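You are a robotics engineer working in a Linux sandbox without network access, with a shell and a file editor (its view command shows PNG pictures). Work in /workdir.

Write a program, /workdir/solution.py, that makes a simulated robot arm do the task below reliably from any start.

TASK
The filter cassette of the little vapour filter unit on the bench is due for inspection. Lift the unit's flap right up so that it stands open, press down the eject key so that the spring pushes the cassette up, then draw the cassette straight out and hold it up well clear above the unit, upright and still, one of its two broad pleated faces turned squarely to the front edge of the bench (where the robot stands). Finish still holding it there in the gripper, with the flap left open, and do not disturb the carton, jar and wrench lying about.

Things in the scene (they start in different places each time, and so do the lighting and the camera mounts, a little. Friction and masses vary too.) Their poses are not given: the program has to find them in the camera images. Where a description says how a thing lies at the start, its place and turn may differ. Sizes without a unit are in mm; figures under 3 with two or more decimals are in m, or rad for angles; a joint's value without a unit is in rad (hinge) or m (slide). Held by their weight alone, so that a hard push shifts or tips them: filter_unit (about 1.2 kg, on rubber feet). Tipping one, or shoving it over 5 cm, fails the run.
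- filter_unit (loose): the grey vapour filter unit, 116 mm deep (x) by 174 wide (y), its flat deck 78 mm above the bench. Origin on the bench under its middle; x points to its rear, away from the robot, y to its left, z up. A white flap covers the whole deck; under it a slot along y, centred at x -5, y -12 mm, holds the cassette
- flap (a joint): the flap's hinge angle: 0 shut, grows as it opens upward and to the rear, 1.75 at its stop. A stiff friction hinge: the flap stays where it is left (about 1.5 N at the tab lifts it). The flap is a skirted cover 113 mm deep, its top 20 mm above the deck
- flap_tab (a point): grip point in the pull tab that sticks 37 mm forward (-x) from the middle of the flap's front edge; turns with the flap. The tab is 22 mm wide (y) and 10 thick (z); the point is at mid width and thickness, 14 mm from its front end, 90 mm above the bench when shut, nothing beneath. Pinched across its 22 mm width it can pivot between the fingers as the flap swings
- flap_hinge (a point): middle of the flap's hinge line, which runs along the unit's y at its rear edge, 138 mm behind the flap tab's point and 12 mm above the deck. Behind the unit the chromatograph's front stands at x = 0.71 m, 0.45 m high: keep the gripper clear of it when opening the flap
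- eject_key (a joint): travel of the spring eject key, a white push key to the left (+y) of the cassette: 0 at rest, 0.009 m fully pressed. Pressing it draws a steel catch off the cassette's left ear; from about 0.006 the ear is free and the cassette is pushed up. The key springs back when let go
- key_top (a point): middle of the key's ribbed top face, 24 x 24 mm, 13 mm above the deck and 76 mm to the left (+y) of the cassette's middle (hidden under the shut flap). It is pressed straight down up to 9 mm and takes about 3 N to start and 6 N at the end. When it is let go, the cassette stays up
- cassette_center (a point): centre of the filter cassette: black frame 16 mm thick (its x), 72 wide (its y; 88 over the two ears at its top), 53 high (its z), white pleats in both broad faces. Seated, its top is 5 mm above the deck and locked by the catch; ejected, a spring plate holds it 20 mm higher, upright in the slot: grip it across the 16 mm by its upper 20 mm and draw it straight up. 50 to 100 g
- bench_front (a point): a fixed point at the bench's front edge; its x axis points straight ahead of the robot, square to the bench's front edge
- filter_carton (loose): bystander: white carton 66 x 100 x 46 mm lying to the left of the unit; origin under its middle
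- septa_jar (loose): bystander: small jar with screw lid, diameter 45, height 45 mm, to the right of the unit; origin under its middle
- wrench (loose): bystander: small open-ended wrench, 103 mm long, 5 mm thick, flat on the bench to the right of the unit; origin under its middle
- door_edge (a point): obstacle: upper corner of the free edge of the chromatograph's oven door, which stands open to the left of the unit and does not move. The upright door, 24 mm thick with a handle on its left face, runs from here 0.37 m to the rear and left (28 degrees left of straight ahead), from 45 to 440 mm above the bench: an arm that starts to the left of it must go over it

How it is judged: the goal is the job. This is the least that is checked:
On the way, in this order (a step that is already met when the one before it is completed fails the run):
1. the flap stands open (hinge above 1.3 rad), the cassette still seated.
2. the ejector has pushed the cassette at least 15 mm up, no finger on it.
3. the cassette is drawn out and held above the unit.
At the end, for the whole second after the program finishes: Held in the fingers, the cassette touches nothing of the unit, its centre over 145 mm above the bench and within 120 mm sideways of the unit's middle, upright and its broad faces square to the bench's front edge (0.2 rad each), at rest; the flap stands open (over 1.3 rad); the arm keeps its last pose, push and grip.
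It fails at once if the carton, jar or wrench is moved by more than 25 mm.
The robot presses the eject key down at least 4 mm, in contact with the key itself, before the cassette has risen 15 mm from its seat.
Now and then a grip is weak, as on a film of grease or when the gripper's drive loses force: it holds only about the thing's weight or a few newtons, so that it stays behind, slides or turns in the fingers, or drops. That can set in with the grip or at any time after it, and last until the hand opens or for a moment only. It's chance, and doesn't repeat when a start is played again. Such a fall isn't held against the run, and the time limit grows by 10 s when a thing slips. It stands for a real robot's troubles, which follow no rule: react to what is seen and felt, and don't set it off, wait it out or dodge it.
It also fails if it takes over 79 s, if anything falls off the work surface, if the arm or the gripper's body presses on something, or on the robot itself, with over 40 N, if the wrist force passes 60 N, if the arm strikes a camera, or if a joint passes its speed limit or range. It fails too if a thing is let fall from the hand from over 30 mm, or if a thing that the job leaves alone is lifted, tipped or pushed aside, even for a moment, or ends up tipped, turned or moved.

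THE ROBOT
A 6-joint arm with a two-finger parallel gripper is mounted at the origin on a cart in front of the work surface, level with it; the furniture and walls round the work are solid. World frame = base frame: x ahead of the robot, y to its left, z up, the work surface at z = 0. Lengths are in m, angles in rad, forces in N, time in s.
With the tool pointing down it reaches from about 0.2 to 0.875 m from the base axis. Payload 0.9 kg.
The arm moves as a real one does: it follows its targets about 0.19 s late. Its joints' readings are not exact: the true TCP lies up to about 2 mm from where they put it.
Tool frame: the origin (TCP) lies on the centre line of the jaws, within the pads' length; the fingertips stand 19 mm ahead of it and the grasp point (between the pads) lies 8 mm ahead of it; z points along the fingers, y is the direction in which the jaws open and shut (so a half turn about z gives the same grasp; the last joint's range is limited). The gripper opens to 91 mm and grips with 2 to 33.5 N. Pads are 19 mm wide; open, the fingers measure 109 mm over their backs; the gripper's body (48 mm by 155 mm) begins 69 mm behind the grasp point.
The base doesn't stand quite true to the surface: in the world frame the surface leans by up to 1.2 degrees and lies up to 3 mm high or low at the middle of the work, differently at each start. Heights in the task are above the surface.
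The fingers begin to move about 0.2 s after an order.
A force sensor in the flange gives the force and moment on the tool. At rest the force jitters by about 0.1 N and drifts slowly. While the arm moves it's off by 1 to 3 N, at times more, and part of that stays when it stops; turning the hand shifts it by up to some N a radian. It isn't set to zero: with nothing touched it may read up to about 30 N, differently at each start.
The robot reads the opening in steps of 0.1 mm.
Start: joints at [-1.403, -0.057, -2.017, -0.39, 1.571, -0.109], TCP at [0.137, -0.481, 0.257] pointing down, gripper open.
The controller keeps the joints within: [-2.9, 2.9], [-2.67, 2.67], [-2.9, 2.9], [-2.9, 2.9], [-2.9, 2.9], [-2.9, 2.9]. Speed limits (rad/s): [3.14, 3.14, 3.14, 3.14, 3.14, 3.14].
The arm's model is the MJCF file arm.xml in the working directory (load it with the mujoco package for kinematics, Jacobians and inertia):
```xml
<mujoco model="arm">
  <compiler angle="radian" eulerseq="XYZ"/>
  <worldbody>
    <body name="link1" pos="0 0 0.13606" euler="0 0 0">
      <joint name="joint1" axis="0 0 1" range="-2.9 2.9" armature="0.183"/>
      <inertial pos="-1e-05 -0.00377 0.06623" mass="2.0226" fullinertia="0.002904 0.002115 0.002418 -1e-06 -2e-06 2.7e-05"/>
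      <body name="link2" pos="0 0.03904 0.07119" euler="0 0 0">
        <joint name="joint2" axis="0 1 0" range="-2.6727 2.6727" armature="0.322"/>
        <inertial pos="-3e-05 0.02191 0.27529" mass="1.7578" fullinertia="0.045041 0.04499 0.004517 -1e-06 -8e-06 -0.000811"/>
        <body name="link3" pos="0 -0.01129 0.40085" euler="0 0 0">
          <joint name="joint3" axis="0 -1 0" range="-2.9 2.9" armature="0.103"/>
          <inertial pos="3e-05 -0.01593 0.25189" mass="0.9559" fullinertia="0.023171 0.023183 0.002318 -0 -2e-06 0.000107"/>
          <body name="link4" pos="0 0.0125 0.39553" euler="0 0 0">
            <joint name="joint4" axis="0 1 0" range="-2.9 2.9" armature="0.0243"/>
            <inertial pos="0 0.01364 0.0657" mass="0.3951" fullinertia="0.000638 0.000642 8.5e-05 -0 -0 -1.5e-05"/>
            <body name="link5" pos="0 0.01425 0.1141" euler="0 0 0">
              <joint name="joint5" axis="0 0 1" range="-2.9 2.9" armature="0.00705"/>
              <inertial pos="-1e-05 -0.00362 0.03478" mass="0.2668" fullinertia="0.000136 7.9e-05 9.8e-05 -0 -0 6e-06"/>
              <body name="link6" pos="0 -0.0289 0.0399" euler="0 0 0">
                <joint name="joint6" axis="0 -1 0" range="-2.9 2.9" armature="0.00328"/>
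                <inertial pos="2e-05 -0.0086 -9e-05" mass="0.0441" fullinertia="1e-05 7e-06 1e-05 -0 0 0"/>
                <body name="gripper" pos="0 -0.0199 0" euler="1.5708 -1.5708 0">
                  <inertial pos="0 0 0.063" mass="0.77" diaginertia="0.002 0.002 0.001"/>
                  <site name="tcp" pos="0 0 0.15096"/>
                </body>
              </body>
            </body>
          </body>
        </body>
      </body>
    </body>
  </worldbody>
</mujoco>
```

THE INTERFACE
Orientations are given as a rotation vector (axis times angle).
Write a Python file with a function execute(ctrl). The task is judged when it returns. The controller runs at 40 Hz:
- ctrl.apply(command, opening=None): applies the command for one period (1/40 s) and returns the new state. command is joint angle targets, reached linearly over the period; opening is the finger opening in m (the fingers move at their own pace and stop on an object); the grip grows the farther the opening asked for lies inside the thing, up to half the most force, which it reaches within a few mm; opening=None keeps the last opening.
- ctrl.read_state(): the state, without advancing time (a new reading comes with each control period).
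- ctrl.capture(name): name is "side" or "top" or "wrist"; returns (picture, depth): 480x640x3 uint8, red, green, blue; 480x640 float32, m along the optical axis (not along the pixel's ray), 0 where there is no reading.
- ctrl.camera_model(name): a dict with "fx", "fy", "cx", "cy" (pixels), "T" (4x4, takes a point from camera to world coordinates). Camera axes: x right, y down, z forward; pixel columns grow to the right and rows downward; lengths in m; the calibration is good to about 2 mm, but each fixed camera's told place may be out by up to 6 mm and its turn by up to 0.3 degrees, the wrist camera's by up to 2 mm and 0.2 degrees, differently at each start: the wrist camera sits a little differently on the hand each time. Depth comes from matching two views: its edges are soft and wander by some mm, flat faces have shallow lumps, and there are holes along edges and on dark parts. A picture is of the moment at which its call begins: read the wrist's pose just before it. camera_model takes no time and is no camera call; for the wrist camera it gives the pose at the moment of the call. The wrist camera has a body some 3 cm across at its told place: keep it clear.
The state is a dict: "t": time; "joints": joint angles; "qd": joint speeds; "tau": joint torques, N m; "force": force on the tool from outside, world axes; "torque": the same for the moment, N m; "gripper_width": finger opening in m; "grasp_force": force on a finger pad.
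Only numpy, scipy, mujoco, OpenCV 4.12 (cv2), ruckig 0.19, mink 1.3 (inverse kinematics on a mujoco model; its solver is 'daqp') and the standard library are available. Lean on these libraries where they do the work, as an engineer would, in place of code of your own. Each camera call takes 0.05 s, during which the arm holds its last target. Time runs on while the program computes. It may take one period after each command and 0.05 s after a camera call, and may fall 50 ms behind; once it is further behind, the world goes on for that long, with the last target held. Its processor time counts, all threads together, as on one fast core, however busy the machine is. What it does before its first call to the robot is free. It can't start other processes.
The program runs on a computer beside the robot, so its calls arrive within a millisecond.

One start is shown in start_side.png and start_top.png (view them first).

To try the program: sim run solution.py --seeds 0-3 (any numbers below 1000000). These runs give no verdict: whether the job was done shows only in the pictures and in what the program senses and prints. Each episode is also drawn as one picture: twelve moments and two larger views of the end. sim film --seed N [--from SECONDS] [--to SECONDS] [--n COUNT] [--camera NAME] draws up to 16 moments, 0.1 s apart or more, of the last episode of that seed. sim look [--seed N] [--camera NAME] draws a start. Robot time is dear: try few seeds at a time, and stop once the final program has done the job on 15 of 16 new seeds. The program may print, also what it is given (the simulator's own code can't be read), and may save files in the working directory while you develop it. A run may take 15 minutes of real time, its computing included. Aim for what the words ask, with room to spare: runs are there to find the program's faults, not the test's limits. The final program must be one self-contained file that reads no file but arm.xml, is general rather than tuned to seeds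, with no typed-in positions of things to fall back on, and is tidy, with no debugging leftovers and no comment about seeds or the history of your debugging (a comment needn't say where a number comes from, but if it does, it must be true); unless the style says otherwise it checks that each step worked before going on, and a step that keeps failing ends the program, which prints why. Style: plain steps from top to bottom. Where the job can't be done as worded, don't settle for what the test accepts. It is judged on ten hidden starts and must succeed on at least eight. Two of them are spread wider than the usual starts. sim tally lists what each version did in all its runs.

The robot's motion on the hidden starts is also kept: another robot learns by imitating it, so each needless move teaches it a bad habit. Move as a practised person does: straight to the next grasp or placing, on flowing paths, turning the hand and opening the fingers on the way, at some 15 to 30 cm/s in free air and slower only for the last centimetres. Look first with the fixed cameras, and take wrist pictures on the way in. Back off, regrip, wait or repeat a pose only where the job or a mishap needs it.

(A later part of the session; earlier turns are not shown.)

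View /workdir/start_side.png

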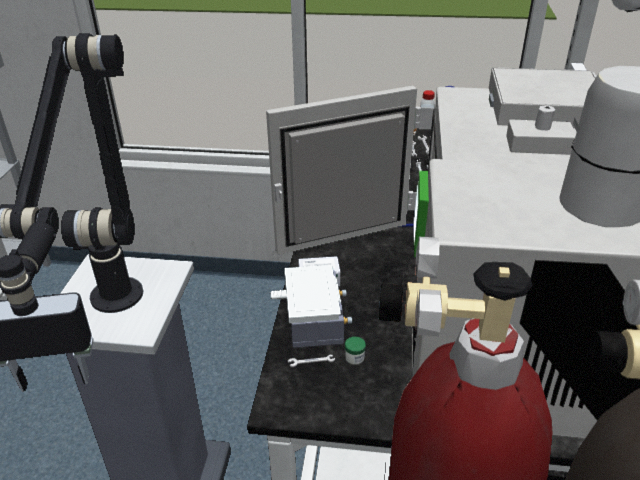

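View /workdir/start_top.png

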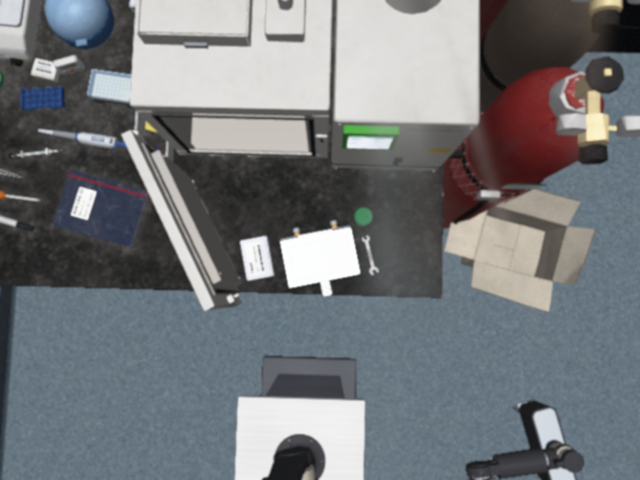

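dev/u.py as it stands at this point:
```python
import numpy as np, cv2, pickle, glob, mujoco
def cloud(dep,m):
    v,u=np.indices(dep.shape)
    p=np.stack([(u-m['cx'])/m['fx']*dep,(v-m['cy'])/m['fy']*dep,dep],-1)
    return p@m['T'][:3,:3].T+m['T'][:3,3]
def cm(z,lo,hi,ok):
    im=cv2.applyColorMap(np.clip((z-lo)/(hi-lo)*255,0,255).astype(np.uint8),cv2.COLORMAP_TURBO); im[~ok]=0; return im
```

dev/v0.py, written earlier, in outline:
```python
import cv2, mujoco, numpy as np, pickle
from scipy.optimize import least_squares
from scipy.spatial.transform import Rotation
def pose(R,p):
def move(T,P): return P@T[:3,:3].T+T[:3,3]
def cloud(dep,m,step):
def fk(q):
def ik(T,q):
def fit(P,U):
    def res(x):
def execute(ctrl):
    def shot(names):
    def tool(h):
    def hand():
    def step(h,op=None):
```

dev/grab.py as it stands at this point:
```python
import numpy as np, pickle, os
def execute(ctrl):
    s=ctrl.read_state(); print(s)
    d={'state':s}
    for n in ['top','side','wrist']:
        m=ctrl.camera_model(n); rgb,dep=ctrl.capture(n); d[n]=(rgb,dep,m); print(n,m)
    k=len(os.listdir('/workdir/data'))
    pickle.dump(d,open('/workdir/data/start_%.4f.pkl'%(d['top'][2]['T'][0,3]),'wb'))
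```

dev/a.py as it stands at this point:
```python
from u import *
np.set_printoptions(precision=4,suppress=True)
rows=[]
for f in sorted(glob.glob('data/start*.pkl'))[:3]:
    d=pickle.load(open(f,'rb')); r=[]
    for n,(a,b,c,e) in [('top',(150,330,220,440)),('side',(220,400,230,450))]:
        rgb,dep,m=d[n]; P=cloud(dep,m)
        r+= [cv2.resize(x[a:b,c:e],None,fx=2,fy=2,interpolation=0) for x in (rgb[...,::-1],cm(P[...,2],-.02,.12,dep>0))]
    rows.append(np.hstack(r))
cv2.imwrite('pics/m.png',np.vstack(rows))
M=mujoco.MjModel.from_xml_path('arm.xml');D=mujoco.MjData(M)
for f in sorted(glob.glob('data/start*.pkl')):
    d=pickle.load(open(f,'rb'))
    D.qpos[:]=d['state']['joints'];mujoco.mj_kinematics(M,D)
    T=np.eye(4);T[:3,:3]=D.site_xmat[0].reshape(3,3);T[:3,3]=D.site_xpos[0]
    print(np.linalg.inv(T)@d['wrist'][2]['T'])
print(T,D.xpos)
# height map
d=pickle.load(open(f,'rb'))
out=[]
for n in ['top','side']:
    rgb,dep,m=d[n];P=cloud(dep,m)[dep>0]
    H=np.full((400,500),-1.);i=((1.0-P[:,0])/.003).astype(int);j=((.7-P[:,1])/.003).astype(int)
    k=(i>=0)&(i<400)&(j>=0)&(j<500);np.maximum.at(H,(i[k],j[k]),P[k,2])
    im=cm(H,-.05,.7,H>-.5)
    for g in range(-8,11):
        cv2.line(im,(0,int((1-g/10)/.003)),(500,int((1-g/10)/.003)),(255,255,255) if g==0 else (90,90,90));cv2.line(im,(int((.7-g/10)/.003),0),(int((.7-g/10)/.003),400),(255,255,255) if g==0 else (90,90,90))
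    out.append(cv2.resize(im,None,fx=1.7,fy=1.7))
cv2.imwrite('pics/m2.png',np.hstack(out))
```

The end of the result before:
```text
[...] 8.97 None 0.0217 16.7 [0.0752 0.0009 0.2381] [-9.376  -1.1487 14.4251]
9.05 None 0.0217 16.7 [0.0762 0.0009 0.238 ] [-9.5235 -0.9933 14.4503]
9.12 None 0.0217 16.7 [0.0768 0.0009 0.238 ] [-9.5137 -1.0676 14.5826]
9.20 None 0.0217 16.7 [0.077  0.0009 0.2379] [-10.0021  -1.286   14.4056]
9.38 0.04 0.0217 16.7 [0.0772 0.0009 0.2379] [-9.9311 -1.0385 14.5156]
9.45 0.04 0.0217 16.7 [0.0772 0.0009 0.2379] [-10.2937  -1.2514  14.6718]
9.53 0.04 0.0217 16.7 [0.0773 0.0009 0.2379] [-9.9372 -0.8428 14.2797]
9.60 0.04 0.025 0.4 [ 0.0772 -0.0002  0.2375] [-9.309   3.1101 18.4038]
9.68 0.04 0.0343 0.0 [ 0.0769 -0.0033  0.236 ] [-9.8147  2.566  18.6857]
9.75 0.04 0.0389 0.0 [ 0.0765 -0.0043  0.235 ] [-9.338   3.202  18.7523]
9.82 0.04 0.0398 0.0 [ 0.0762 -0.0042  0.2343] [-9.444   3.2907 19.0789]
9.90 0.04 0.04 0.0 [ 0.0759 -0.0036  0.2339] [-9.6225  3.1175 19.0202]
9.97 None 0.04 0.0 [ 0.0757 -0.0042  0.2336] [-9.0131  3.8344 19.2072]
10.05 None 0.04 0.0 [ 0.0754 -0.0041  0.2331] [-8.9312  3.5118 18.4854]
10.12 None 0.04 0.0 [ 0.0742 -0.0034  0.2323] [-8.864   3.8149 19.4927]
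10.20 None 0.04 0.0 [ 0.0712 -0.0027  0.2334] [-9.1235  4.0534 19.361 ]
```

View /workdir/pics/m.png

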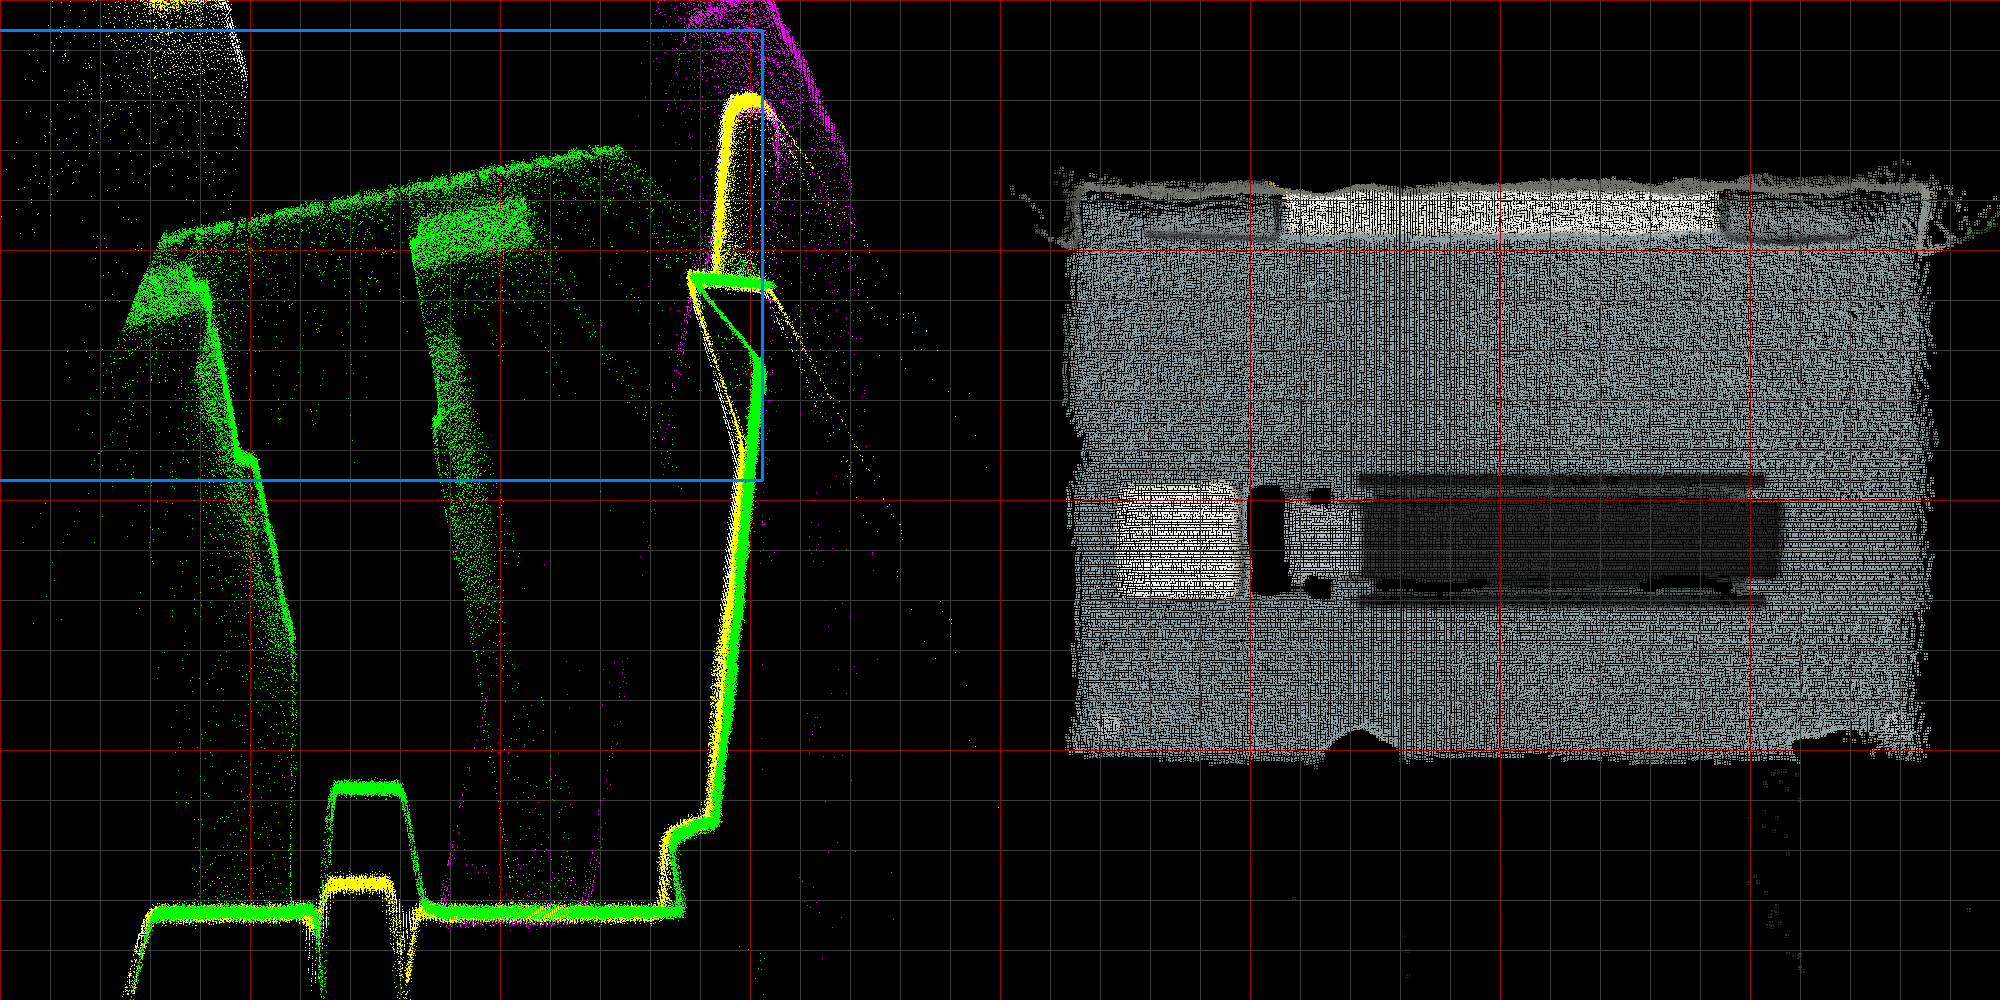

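```bash
cd /workdir; cat > dev/e.py <<'E'
from u import *
from v0 import fk,move
shots,log,U,dy=pickle.load(open('data/v0.pkl','rb'))
w=[s for s in shots if s[0]=='wrist'][1:]
out=[]
for i in (2,4,5,7,8):
    _,rgb,dep,m,s=w[i]
    # deck-plane rectified picture, 10 px/mm
    X,Y=np.meshgrid(np.arange(-25,10,.1),np.arange(60,-65,-.1))
    P=move(np.linalg.inv(m['T'])@U,np.stack([X,Y,X*0+78],-1)/1000)
    im=cv2.remap(rgb,(P[...,0]/P[...,2]*m['fx']+m['cx']).astype('f4'),(P[...,1]/P[...,2]*m['fy']+m['cy']).astype('f4'),cv2.INTER_CUBIC)
    im=(255*(im/255.)**.55).astype(np.uint8)[...,::-1].copy()
    for g in range(0,350,50):cv2.line(im,(g,0),(g,1250),(0,0,255),1) if g==0 else cv2.line(im,(g,600),(g,630),(0,0,255),1)
    print(move(np.linalg.inv(U),m['T'][:3,3]))
    out.append(im)
cv2.imwrite('pics/m.png',np.hstack(out))
E
python dev/e.py
```

View /workdir/pics/m.png

```text
[-0.01062915  0.01962819  0.40369831]
[-0.01805166 -0.00892856  0.27957112]
[-0.01313616 -0.0089788   0.24779735]
[-0.01838702 -0.00858208  0.27760705]
[-0.01341675 -0.08436368  0.2801285 ]
```

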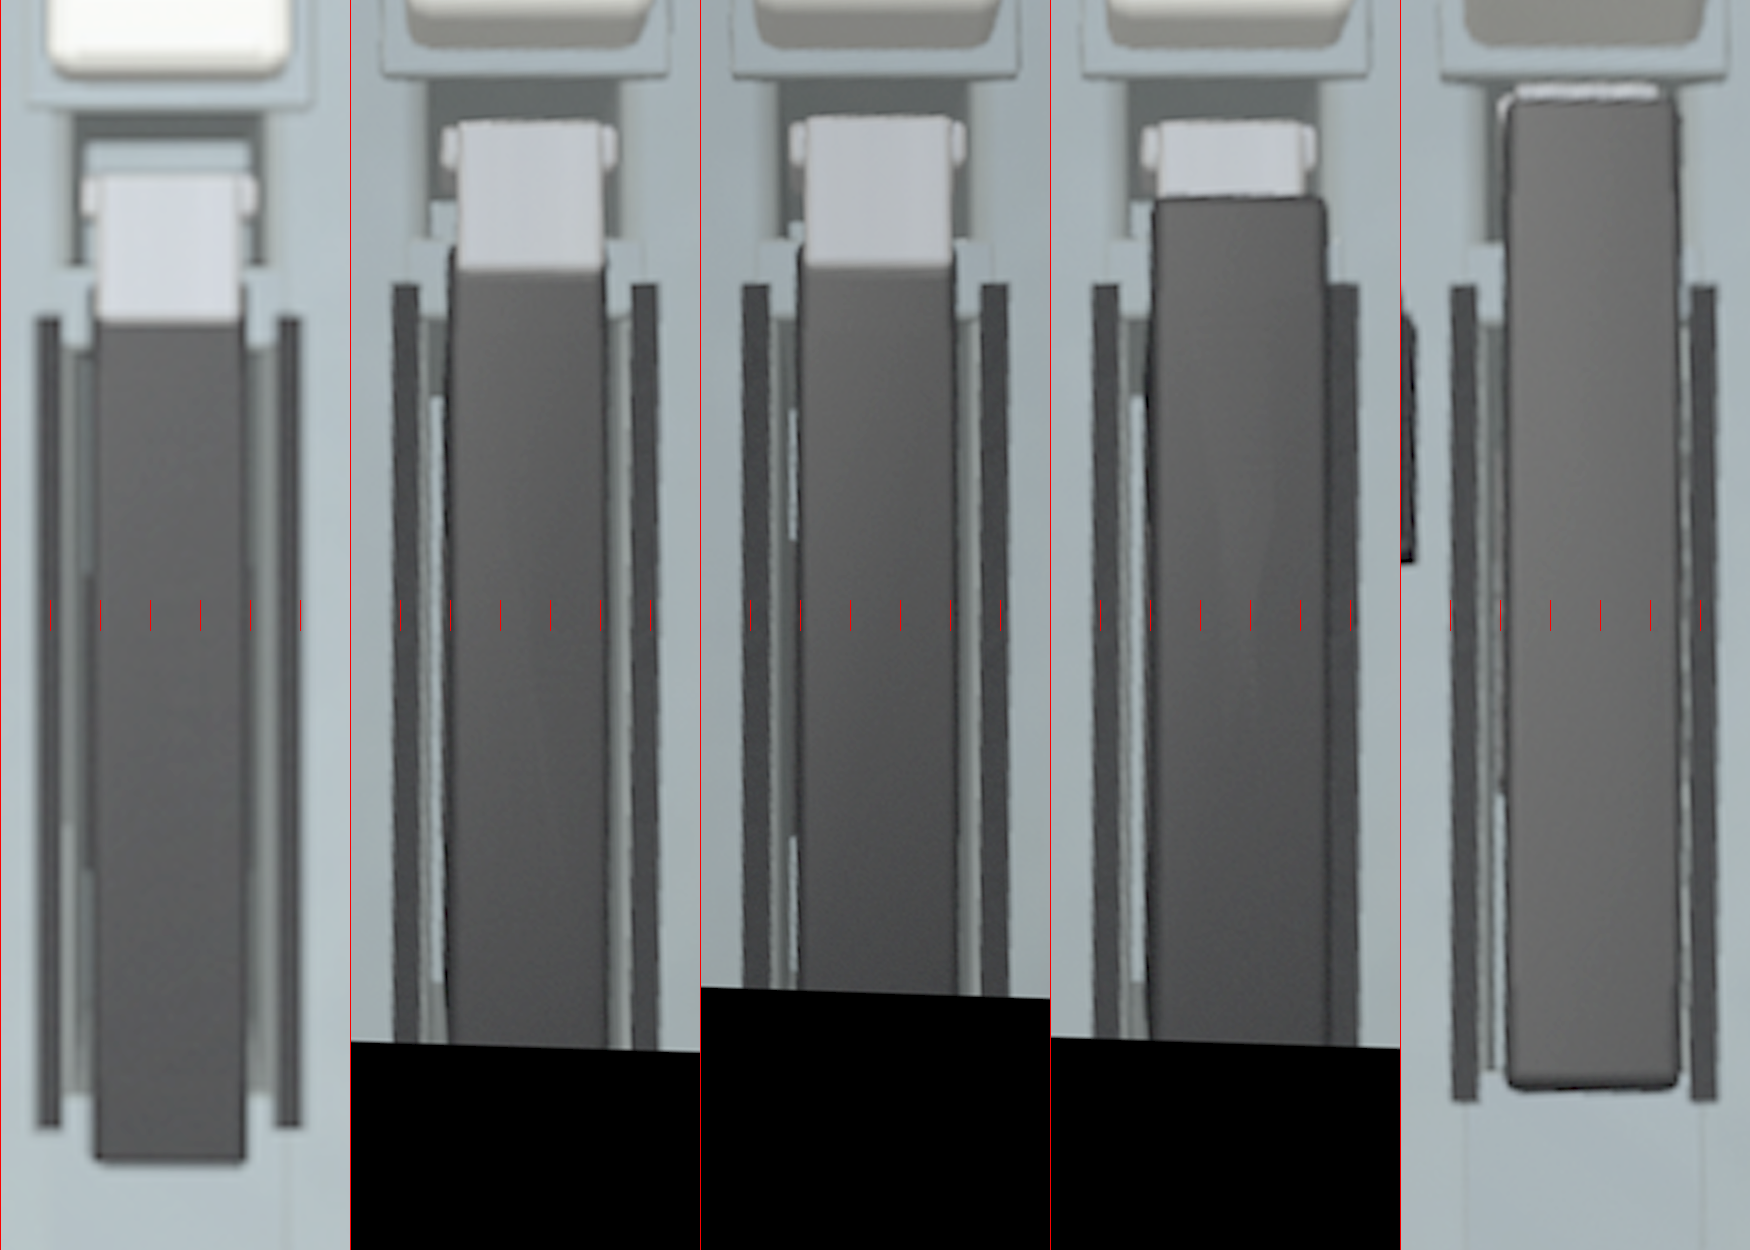

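```bash
cd /workdir; rm pics/look_*; for s in $(seq 10 57); do f=$(sim look --seed $s --camera top | sed 's/picture: //'); mv $f data/top_$s.png; done; python -c "
import cv2,numpy as np
ims=[]
for s in range(10,58):
    im=cv2.imread(f'data/top_{s}.png')[140:330,200:450].copy();cv2.putText(im,str(s),(5,185),0,.6,(0,255,255),2);ims.append(im)
cv2.imwrite('pics/m.png',np.vstack([np.hstack(ims[i:i+8]) for i in range(0,48,8)]))
"
```

View /workdir/pics/m.png

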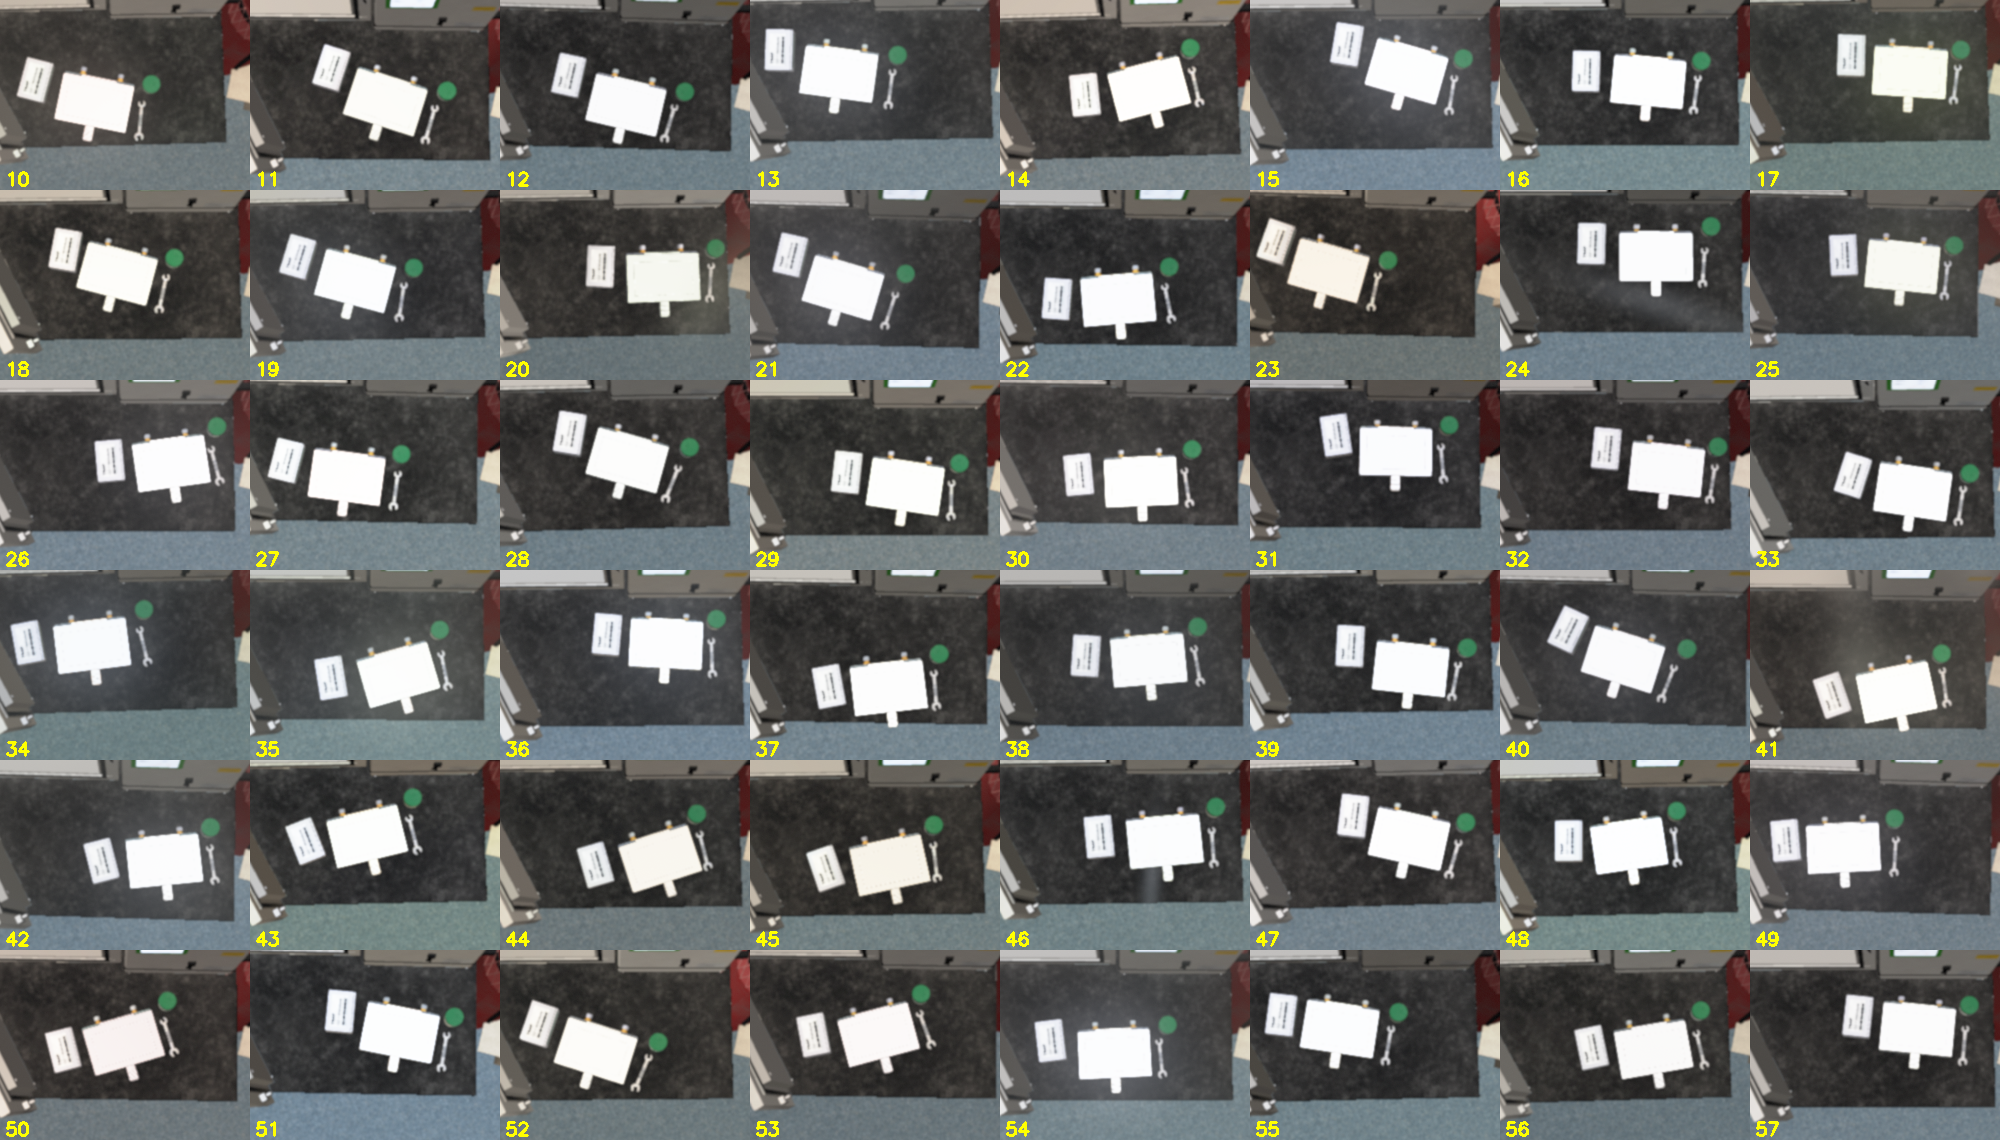

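```bash
cd /workdir; cat > solution.py <<'E'
"""Open the filter unit's flap, eject the cassette, draw it out and hold it up.

Poses are 4x4 matrices. The "hand" is the tool frame moved to the grasp point.
Lengths are in m, angles in rad, forces in N.
"""
from collections import deque

import cv2
import mink
import mujoco
import numpy as np
from scipy.optimize import least_squares
from scipy.spatial.transform import Rotation

# The robot.
DT = 1 / 40
GRASP_AHEAD = 0.008          # grasp point ahead of the TCP
TIP_AHEAD = 0.011            # fingertips ahead of the grasp point
FREE, NEAR, SLOW = 0.28, 0.15, 0.08   # hand speeds
TURN_RATE = 1.4

# The unit, in its own frame.
DECK = 0.078
FLAP_TOP = np.array([0, 0, 0.098])
HINGE = np.array([0.058, 0, 0.090])
FLAP_RADIUS, TAB_RADIUS = 0.115, 0.138
FLAP_STOP = 1.75
KEY_TOP = np.array([-0.005, 0.064, 0.091])
EJECTED_TOP = np.array([-0.005, -0.012, 0.103])
CASSETTE_HEIGHT = 0.053

# Outlines of top faces, anticlockwise from above.
FLAP_OUTLINE = 1e-3 * np.array([[56, 87], [-57, 87], [-57, 11], [-94, 11],
                                [-94, -11], [-57, -11], [-57, -87], [56, -87]])
KEY_OUTLINE = 1e-3 * np.array([[12, 12], [-12, 12], [-12, -12], [12, -12]])
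CASSETTE_OUTLINE = 1e-3 * np.array([[8, 44], [-8, 44], [-8, -44], [8, -44]])

# How the job is done.
TAB_OPENING, TAB_PINCH = 0.050, 0.0216   # a light pinch lets the tab pivot
FLAP_WIDE_OPEN = 1.70        # leaves room for the gripper's body over the slot
KEY_STROKE = 0.0078
CASSETTE_OPENING, CASSETTE_GRIP = 0.038, 0.010
GRIP_DEPTH = 0.009           # grasp point below the cassette's top
DRAW_LEAN = 0.07             # within the slot's play; keeps the body off the flap
SHOW_HEIGHT = 0.19           # of the cassette's centre
TRIES = 4


class StepFailed(Exception):
    """A step could not be done; the message says why."""


# ---------------------------------------------------------------- geometry

def pose(position=(0, 0, 0), rotvec=(0, 0, 0)):
    result = np.eye(4)
    result[:3, :3] = Rotation.from_rotvec(rotvec).as_matrix()
    result[:3, 3] = position
    return result


def seen_from(frame, points):
    """World points in the coordinates of a frame."""
    return (points - frame[:3, 3]) @ frame[:3, :3]


def hand_at(position, tilt, spin=0.0):
    """A hand pointing down, leant towards -x by tilt and spun about its own axis."""
    return pose(position, (0, -tilt, 0)) @ pose(rotvec=(0, 0, spin)) @ pose(rotvec=(np.pi, 0, 0))


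def hand_on_tab(angle):
    """The hand on the tab at a flap angle. It leans back more as the flap
    rises, which keeps the wrist camera clear of the chromatograph."""
    position = HINGE + TAB_RADIUS * np.array([-np.cos(angle), 0, np.sin(angle)])
    return hand_at(position, 0.3 + 0.13 * angle)


# ------------------------------------------------------------------- robot

class Robot:
    """Straight hand moves, run through a short filter that rounds their corners,
    so that one move flows into the next until settle() is called."""

    def __init__(self, ctrl):
        self.model = mujoco.MjModel.from_xml_path("arm.xml")
        self.planned = mink.Configuration(self.model)
        self.measured = mink.Configuration(self.model)
        self.task = mink.FrameTask("tcp", "site", position_cost=1.0, orientation_cost=0.3)
        self.limits = [mink.ConfigurationLimit(self.model)]
        window = np.hanning(14)[1:-1]
        self.weights = window / window.sum()
        self.ctrl = ctrl
        self.state = ctrl.read_state()
        self.planned.update(self.state["joints"])
        self.queue = deque([self.planned.q] * len(window), maxlen=len(window))
        self.goal = self.hand()
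        self.opening = None
        self.camera_shift = 0.0

    def hand(self):
        """The measured pose of the hand."""
        self.measured.update(self.state["joints"])
        tcp = self.measured.get_transform_frame_to_world("tcp", "site").as_matrix()
        return tcp @ pose((0, 0, GRASP_AHEAD))

    def step(self, goal):
        """One control period towards a hand pose."""
        self.goal = goal
        self.task.set_target(mink.SE3.from_matrix(goal @ pose((0, 0, -GRASP_AHEAD))))
        for _ in range(2):
            rate = mink.solve_ik(self.planned, [self.task], DT, "daqp", 1e-6, limits=self.limits)
            self.planned.integrate_inplace(rate, DT)
        self.queue.append(self.planned.q)
        self.state = self.ctrl.apply(self.weights @ np.array(self.queue), self.opening)

    def go(self, goal, speed, until=None):
        """Move straight to a hand pose. Returns False if until() ended the move early."""
        start = self.goal
        shift = goal[:3, 3] - start[:3, 3]
        turn = Rotation.from_matrix(goal[:3, :3] @ start[:3, :3].T).as_rotvec()
        duration = max(np.linalg.norm(shift) / speed, np.linalg.norm(turn) / TURN_RATE, DT)
        for share in np.linspace(0, 1, round(duration / DT) + 1)[1:]:
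            between = pose(rotvec=share * turn) @ start
            between[:3, 3] = start[:3, 3] + share * shift
            self.step(between)
            if until and until():
                return False
        return True

    def wait(self, seconds, until=None):
        """Keep the goal. Returns True as soon as until() holds."""
        for _ in range(round(seconds / DT)):
            self.step(self.goal)
            if until and until():
                return True
        return False

    def settle(self, within=0.001):
        """Let the arm catch up with its goal."""
        self.wait(0.8, lambda: np.linalg.norm(self.hand()[:3, 3] - self.goal[:3, 3]) < within)

    def look(self, camera="wrist"):
        """A depth picture as an image of world points, NaN where there is no reading."""
        model = self.ctrl.camera_model(camera)
        stride = 2 if camera == "wrist" else 1
        depth = self.ctrl.capture(camera)[1][::stride, ::stride]
        depth = np.where(depth > 0, depth, np.nan)
        row, column = np.indices(depth.shape) * stride
        points = np.dstack([(column - model["cx"]) / model["fx"] * depth,
                            (row - model["cy"]) / model["fy"] * depth, depth])
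        if camera == "wrist":
            points[..., 0] += self.camera_shift
        return points @ model["T"][:3, :3].T + model["T"][:3, 3]

    def centre_camera(self):
        """Find the wrist camera's sideways error from the two open pads, which
        stand equally far from the hand's centre line."""
        x, y, z = seen_from(self.hand(), self.look()).reshape(-1, 3).T
        on_pad = (abs(x) < 0.005) & (abs(z + 0.016) < 0.010)
        half = self.state["gripper_width"] / 2
        faces = [y[on_pad & (abs(y - side) < 0.005)] for side in (-half, half)]
        if min(map(len, faces)) > 50:
            self.camera_shift -= (np.median(faces[0]) + np.median(faces[1])) / 2


# -------------------------------------------------------------- perception

def fit_top_face(points, guess, outline, level=False):
    """Correct the guessed frame of a flat top face of known outline: its place,
    height and turn, and with level=True its lean too. None if it is not seen."""
    local = seen_from(guess, points)
    low, high = outline.min(0) - 0.02, outline.max(0) + 0.02
    around = np.all((local[..., :2] > low) & (local[..., :2] < high), axis=-1)
    face = local[around & (abs(local[..., 2]) < (0.015 if level else 0.006))]
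    if len(face) < 100:
        return None
    frame = guess @ pose((0, 0, np.median(face[:, 2])))
    if level:
        face = face[(abs(face[:, 0]) < 0.04) & (abs(face[:, 1]) < 0.07)]
        a, b, c = np.linalg.lstsq(np.c_[face[:, :2], np.ones(len(face))], face[:, 2], rcond=None)[0]
        frame = guess @ pose((0, 0, c), (b, -a, 0))

    local = seen_from(frame, points)
    mask = (around & (local[..., 2] > (-0.008 if level else -0.003)) & (local[..., 2] < 0.004))
    mask = cv2.morphologyEx(mask.astype(np.uint8), cv2.MORPH_CLOSE, np.ones((3, 3)))
    contours = cv2.findContours(mask, cv2.RETR_EXTERNAL, cv2.CHAIN_APPROX_NONE)[0]
    column, row = max(contours, key=cv2.contourArea)[:, 0].T
    hidden = (local[..., 2] > 0.008).astype(np.uint8)
    hidden[[0, -1]] = hidden[:, [0, -1]] = 1
    rim = local[row, column][cv2.dilate(hidden, np.ones((9, 9)))[row, column] == 0]
    rim = rim[abs(rim[:, 2]) < 0.01, :2]
    if len(rim) < 30:
        return None

    sides = np.roll(outline, -1, axis=0) - outline
    lengths = np.linalg.norm(sides, axis=1)
    outward = sides[:, ::-1] * (1, -1) / lengths[:, None]

    def misfit(guess):
        x, y, turn, inset = guess
        cos, sin = np.cos(turn), np.sin(turn)
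        offset = ((rim - (x, y)) @ [[cos, -sin], [sin, cos]])[:, None] - outline
        along = np.clip((offset * sides).sum(-1) / lengths ** 2, 0, 1)
        nearest = np.linalg.norm(offset - along[..., None] * sides, axis=-1).argmin(1)
        gaps = (offset[np.arange(len(rim)), nearest] * outward[nearest]).sum(-1)
        return np.r_[gaps + inset, 0.1 * x, 0.1 * y, 0.01 * turn, 2 * (inset - 0.001)]

    fit = least_squares(misfit, [0, 0, 0, 0.001], loss="soft_l1", f_scale=0.001,
                        x_scale=[1, 1, 10, 1], max_nfev=20)
    if np.median(abs(fit.fun)) > 0.002:
        return None
    return frame @ pose((fit.x[0], fit.x[1], 0), (0, 0, fit.x[2]))


def rough_unit(points):
    """The unit's frame from above: the flap-sized plateau at the flap's height."""
    x, height = points[..., 0], points[..., 2] - FLAP_TOP[2]
    mask = ((abs(height) < 0.025) & (x > 0.3) & (x < 0.7)).astype(np.uint8)
    mask = cv2.morphologyEx(mask, cv2.MORPH_CLOSE, np.ones((3, 3)))
    mask = cv2.morphologyEx(mask, cv2.MORPH_OPEN, np.ones((13, 13)))
    count, labels = cv2.connectedComponents(mask)
    for label in range(1, count):
        patch = points[(labels == label) & np.isfinite(x)]
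        variances, axes = np.linalg.eigh(np.cov(patch[:, :2].T))
        if np.allclose(np.sqrt(12 * variances), (0.113, 0.174), atol=0.025):
            return pose(patch.mean(0) - FLAP_TOP, (0, 0, np.arctan(axes[1, 0] / axes[0, 0])))
    return None


def flap_angle(points, unit, hand):
    """The hinge angle at which the flap's plate and front skirt meet the most
    points. None if the flap is not seen."""
    points = points.reshape(-1, 3)[::3]
    x, _, z = seen_from(hand, points).T
    local = seen_from(unit, points[(abs(x) > 0.03) | (z > 0.02)]) - HINGE
    radius = np.hypot(local[:, 0], local[:, 2])
    keep = (abs(local[:, 1]) < 0.075) & (radius > 0.075) & (radius < 0.12) & (local[:, 2] > -0.008)
    radius = radius[keep]
    bearing = np.arctan2(local[keep, 2], -local[keep, 0])
    on_plate = radius < FLAP_RADIUS - 0.005
    angles = bearing - np.where(on_plate, 0.007 / radius, 0)
    if len(angles) < 60:
        return None
    return float(np.mean(angles[abs(angles - np.median(angles)) < 0.12]))


def height_over_slot(points, unit):
    """Height above the bench of whatever is seen over the slot."""
    local = seen_from(unit, points)
    over = np.all(abs(local[..., :2] - EJECTED_TOP[:2]) < (0.007, 0.035), axis=-1)
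    heights = local[over & (local[..., 2] < 0.125), 2]
    return np.median(heights) if len(heights) > 30 else 0.0


def cassette_in_hand(points, hand):
    """(slide, turn) of the held cassette from the way it was gripped, read off
    the part of its top that sticks out under the camera. None if it is not there."""
    x, y, z = seen_from(hand, points).reshape(-1, 3).T
    on_top = (x > 0.016) & (x < 0.036) & (abs(y) < 0.005) & (abs(z) < 0.04)
    if on_top.sum() < 50:
        return None
    x, z = x[on_top], z[on_top]
    line = least_squares(lambda k: k[0] + k[1] * x - z, [np.median(z), 0], loss="soft_l1", f_scale=0.001).x
    return line[0] + GRIP_DEPTH, np.arctan(line[1])


# ------------------------------------------------------------------- steps

def find_unit(robot):
    for camera in ("top", "side", "top"):
        unit = rough_unit(robot.look(camera))
        if unit is not None:
            return unit
    raise StepFailed("the fixed cameras do not show the filter unit")


def reach_tab(robot, unit):
    """Bring the open fingers round the tab; returns the unit's frame as the wrist camera sees it."""
    def before_tab(distance):
        return unit @ hand_on_tab(0) @ pose((0, 0, -distance))

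    robot.centre_camera()
    robot.opening = TAB_OPENING
    robot.go(before_tab(0.09), FREE)
    robot.go(before_tab(0.035), NEAR)
    for _ in range(TRIES):
        top = fit_top_face(robot.look(), unit @ pose(FLAP_TOP), FLAP_OUTLINE, level=True)
        if top is not None:
            unit = top @ pose(-FLAP_TOP)
            robot.go(before_tab(0.02), NEAR)
            robot.go(before_tab(0), SLOW)
            return unit
        robot.settle()
    raise StepFailed("the wrist camera does not show the shut flap")


def swing(robot, unit, start, end, until=None):
    """Carry the hand along the tab's arc. Returns the angle reached."""
    for angle in np.linspace(start, end, max(round(abs(end - start) / DT), 1) + 1)[1:]:
        sideways = seen_from(unit, robot.goal[:3, 3])[1]
        sideways += 0.08 * (seen_from(unit, robot.hand()[:3, 3])[1] - sideways)  # yield to the hinge
        robot.step(unit @ pose((0, sideways, 0)) @ hand_on_tab(angle))
        if until and until():
            break
    return angle


def open_flap(robot, unit):
    """Pinch the tab, swing the flap to its stop and let go."""
    def tab_lost():
        return robot.state["grasp_force"] < 0.3

    def see_flap():
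        hand = robot.hand()
        angle = flap_angle(robot.look(), unit, hand)
        if angle is None:
            raise StepFailed("the wrist camera does not show the flap")
        x, _, z = seen_from(unit, hand[:3, 3]) - HINGE
        print('flap', angle, np.arctan2(z, -x), np.hypot(x, z))
        return angle, np.arctan2(z, -x) - angle

    angle = 0.0
    for _ in range(TRIES):
        robot.settle(0.004)
        robot.opening = TAB_PINCH
        robot.wait(0.9, lambda: robot.state["grasp_force"] > 1.5)
        lead = swing(robot, unit, angle, max(angle, FLAP_STOP - 0.15), tab_lost)
        if not tab_lost():
            creep = np.clip(see_flap()[1], -0.05, 0.12)
            lead = swing(robot, unit, lead, FLAP_STOP + creep, tab_lost)
        robot.settle(0.004)
        robot.opening = TAB_OPENING
        robot.wait(0.1)
        angle = see_flap()[0]
        robot.wait(0.5, lambda: robot.state["gripper_width"] > 0.0225)
        if angle > FLAP_WIDE_OPEN:
            return
        print(f"The flap stayed behind at {angle:.2f} rad; taking the tab again.")
        robot.wait(0.5, lambda: robot.state["gripper_width"] > 0.04)
        swing(robot, unit, lead, angle)
    raise StepFailed("the flap does not open fully")


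def eject_cassette(robot, unit):
    """Press the key with the shut fingertips until the cassette has come up."""
    def over_key(height):
        hand = hand_at(key + (0, 0.001, height), 0.15, -1.2)
        return unit @ hand @ pose((0, 0, -TIP_AHEAD))

    def push():
        return robot.state["force"][2] - free_force

    key = KEY_TOP
    robot.opening = 0.0
    robot.go(over_key(0.065), FREE)
    robot.go(over_key(0.02), NEAR)
    for _ in range(TRIES):
        seen = fit_top_face(robot.look(), unit @ pose(KEY_TOP), KEY_OUTLINE)
        if seen is None:
            robot.settle()
            continue
        key = seen_from(unit, seen[:3, 3])
        print('key', key)
        robot.go(over_key(0.003), SLOW)
        free_force = robot.state["force"][2]
        robot.go(over_key(-KEY_STROKE), 0.03)
        robot.settle()
        print('push', push())
        for _ in range(4):
            h = height_over_slot(robot.look(), unit)
            print('h', h)
            if h > EJECTED_TOP[2] - 0.006:
                robot.go(over_key(0.012), NEAR)
                return
            if push() < 8:
                robot.go(pose((0, 0, -0.001)) @ robot.goal, SLOW)
            robot.wait(0.3)
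        print("The cassette has not come up; pressing again.")
        robot.go(over_key(0.04), NEAR)
        robot.settle()
    raise StepFailed("the key does not eject the cassette")


def grip_cassette(robot, unit):
    """Grip the ejected cassette by its upper part."""
    def over_cassette(height):
        foot = top @ pose((0.001, 0, -CASSETTE_HEIGHT))
        reach = CASSETTE_HEIGHT - GRIP_DEPTH + height
        return foot @ hand_at((0, 0, 0), DRAW_LEAN, -np.pi / 2) @ pose((0, 0, -reach))

    top = unit @ pose(EJECTED_TOP)
    robot.opening = CASSETTE_OPENING
    robot.go(over_cassette(0.035), NEAR)
    for _ in range(TRIES):
        seen = fit_top_face(robot.look(), top, CASSETTE_OUTLINE)
        if seen is not None:
            break
        robot.settle()
    else:
        raise StepFailed("the wrist camera does not show the ejected cassette")
    top = seen
    print('cassette', seen_from(unit, top[:3, 3]), (np.linalg.inv(unit) @ top)[1, 0])
    robot.go(over_cassette(0), SLOW)
    robot.settle(0.004)
    robot.opening = CASSETTE_GRIP
    robot.wait(0.9, lambda: robot.state["grasp_force"] > 8)


def show_cassette(robot, unit):
    robot.go(robot.goal @ pose((0, 0, -0.045)), SLOW)
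    x, y, _ = (unit @ pose(EJECTED_TOP))[:3, 3]
    z = unit[2, 3] + SHOW_HEIGHT + CASSETTE_HEIGHT / 2 - GRIP_DEPTH
    robot.go(hand_at((x - 0.004, y, z), 0, -np.pi / 2), NEAR)
    robot.settle()
    print('held', cassette_in_hand(robot.look(), robot.hand()), robot.state["gripper_width"], robot.state["grasp_force"])


def execute(ctrl):
    robot = Robot(ctrl)
    try:
        unit = find_unit(robot)
        unit = reach_tab(robot, unit)
        print('unit', unit[:3, 3], unit[1, 0], unit[:2, 2], robot.camera_shift)
        open_flap(robot, unit)
        robot.go(unit @ hand_at((0.03, 0.005, 0.232), 0.42, -0.15), FREE)
        eject_cassette(robot, unit)
        grip_cassette(robot, unit)
        show_cassette(robot, unit)
    except StepFailed as reason:
        print(f"Stopped: {reason}.")
        robot.settle()
E
cat > dev/rec.py <<'E'
import numpy as np, pickle, time, os, traceback
np.set_printoptions(precision=4,suppress=True,linewidth=150)
S={'__name__':'solution'};exec(compile(open('/workdir/solution.py').read(),'solution.py','exec'),S)
class Rec:
    def __init__(s,c,fault=None):s.c=c;s.log=[];s.shots=[];s.fault=fault
    def apply(s,q,opening=None):
        if s.fault:opening=s.fault(s,opening)
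        st=s.c.apply(q,opening);s.log.append((np.array(q),st,opening));return st
    def read_state(s):return s.c.read_state()
    def camera_model(s,n):return s.c.camera_model(n)
    def capture(s,n):
        st=s.c.read_state();m=s.c.camera_model(n);r=s.c.capture(n);s.shots.append((n,r[0],r[1],m,st));return r
def run(ctrl,fault=None):
    r=Rec(ctrl,fault);units=[]
    f=S['reach_tab']
    def g(*a):
        u=f(*a);units.append(u);return u
    S['reach_tab']=g
    try:S['execute'](r)
    except Exception:print(traceback.format_exc())
    name='/workdir/data/run_%03d.pkl'%len([f for f in os.listdir('/workdir/data') if f.startswith('run_')])
    t=np.array([l[1]['t'] for l in r.log]);d=np.diff(t)
    print(name,'end %.2f'%t[-1],'gaps',[(round(float(a),2),round(float(b),3)) for a,b in zip(t,d) if b>.08])
    pickle.dump((r.shots,r.log,units),open(name,'wb'))
def execute(ctrl):run(ctrl)
E
cat > dev/off.py <<'E'
import sys;sys.path.insert(0,'/workdir')
from u import *
from solution import *
import time
np.set_printoptions(precision=4,suppress=True,linewidth=150)
class Fake:
    def __init__(s,shot):s.shot=shot
    def read_state(s):return s.shot[4]
    def camera_model(s,n):return s.shot[3]
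    def capture(s,n):return s.shot[1],s.shot[2]
def rb(shot):return Robot(Fake(shot))
if __name__=='__main__':
  for f in sorted(glob.glob('data/start*.pkl')):
    d=pickle.load(open(f,'rb'))
    for n in('top','side'):
        t=time.time();u=rough_unit(rb((n,*d[n],d['state'])).look(n));print(n,None if u is None else (u[:3,3],u[1,0]),time.time()-t)
    r=rb(('wrist',*d['wrist'],d['state']));r.centre_camera();print(r.camera_shift)
    x,y,z=seen_from(r.hand(),r.look()).reshape(-1,3).T
    on=(abs(x)<.005)&(abs(z+.016)<.01);print([(np.sum(on&(abs(y-s)<.005)),np.percentile(y[on&(abs(y-s)<.005)],[10,50,90])) for s in(-.0456,.0456)])
    k=(x>0)&(x<.015)&(z>-.045)&(z<-.01)&(abs(abs(y)-.052)<.003);print('side x',np.median(x[k&(y>0)]),np.median(x[k&(y<0)]))
  shots,log,U,dy=pickle.load(open('data/v0.pkl','rb'))
  w=[s for s in shots if s[0]=='wrist']
  r=rb(w[0]);P=r.look();t=time.time();top=fit_top_face(P,U@pose((.008,-.008,.1),(0,0,.03)),FLAP_OUTLINE,True);print(time.time()-t);U2=top@pose(-FLAP_TOP);print(np.linalg.inv(U)@U2)
  for s in w:
    r=rb(s);P=r.look();t=time.time();a=flap_angle(P,U2,r.hand());t=time.time()-t
    k=fit_top_face(P,U2@pose(KEY_TOP),KEY_OUTLINE);c=fit_top_face(P,U2@pose(EJECTED_TOP),CASSETTE_OUTLINE)
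    print(a,round(t,3),height_over_slot(P,U2),[None if f is None else (seen_from(U2,f[:3,3]),(np.linalg.inv(U2)@f)[1,0]) for f in(k,c)])
E
python dev/off.py
```

```text
top (array([ 0.4788, -0.1704, -0.0056]), np.float64(0.11495103423844996)) 0.03962969779968262
side (array([ 0.4911, -0.1808, -0.0141]), np.float64(0.06122654015461827)) 0.017497777938842773
7.2023886661568e-05
[(np.int64(93), array([-0.0457, -0.0454, -0.0452])), (np.int64(282), array([0.0449, 0.0454, 0.0459]))]
side x 0.008594562924162594 0.00838283968270203
top (array([ 0.5749, -0.1354, -0.0017]), np.float64(-0.2750093096158363)) 0.019672393798828125
side (array([ 0.5759, -0.1515, -0.0003]), np.float64(-0.189983313718643)) 0.014999866485595703
3.7005114202778855e-05
[(np.int64(118), array([-0.0459, -0.0455, -0.0452])), (np.int64(210), array([0.045 , 0.0455, 0.046 ]))]
side x 0.0067597870434087685 0.00700459155588001
top (array([ 0.5253, -0.0015,  0.0005]), np.float64(-0.2677897588248195)) 0.014207839965820312
side (array([ 0.5241, -0.0088, -0.0026]), np.float64(-0.34788249538527505)) 0.01332998275756836
-0.0005786218186177514
[(np.int64(109), array([-0.0461, -0.0458, -0.0455])), (np.int64(231), array([0.0453, 0.0458, 0.0463]))]
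side x 0.007380768467208193 0.007108764329013992
top (array([ 0.5488, -0.0085, -0.0067]), np.float64(0.28426153983098756)) 0.01455235481262207
side (array([ 0.5606, -0.0389, -0.0026]), np.float64(0.2518651755378404)) 0.011352300643920898
0.0012062053991009208
[(np.int64(100), array([-0.046 , -0.0453, -0.045 ])), (np.int64(240), array([0.0448, 0.0453, 0.0459]))]
side x 0.0075282336214440495 0.00737442944929866
0.03646111488342285
Traceback (most recent call last):
  File "/workdir/dev/off.py", line 23, in <module>
    r=rb(w[0]);P=r.look();t=time.time();top=fit_top_face(P,U@pose((.008,-.008,.1),(0,0,.03)),FLAP_OUTLINE,True);print(time.time()-t);U2=top@pose(-FLAP_TOP);print(np.linalg.inv(U)@U2)
                                                                                                                                        ~~~^~~~~~~~~~~~~~~~
ValueError: matmul: Input operand 0 does not have enough dimensions (has 0, gufunc core with signature (n?,k),(k,m?)->(n?,m?) requires 1)
```

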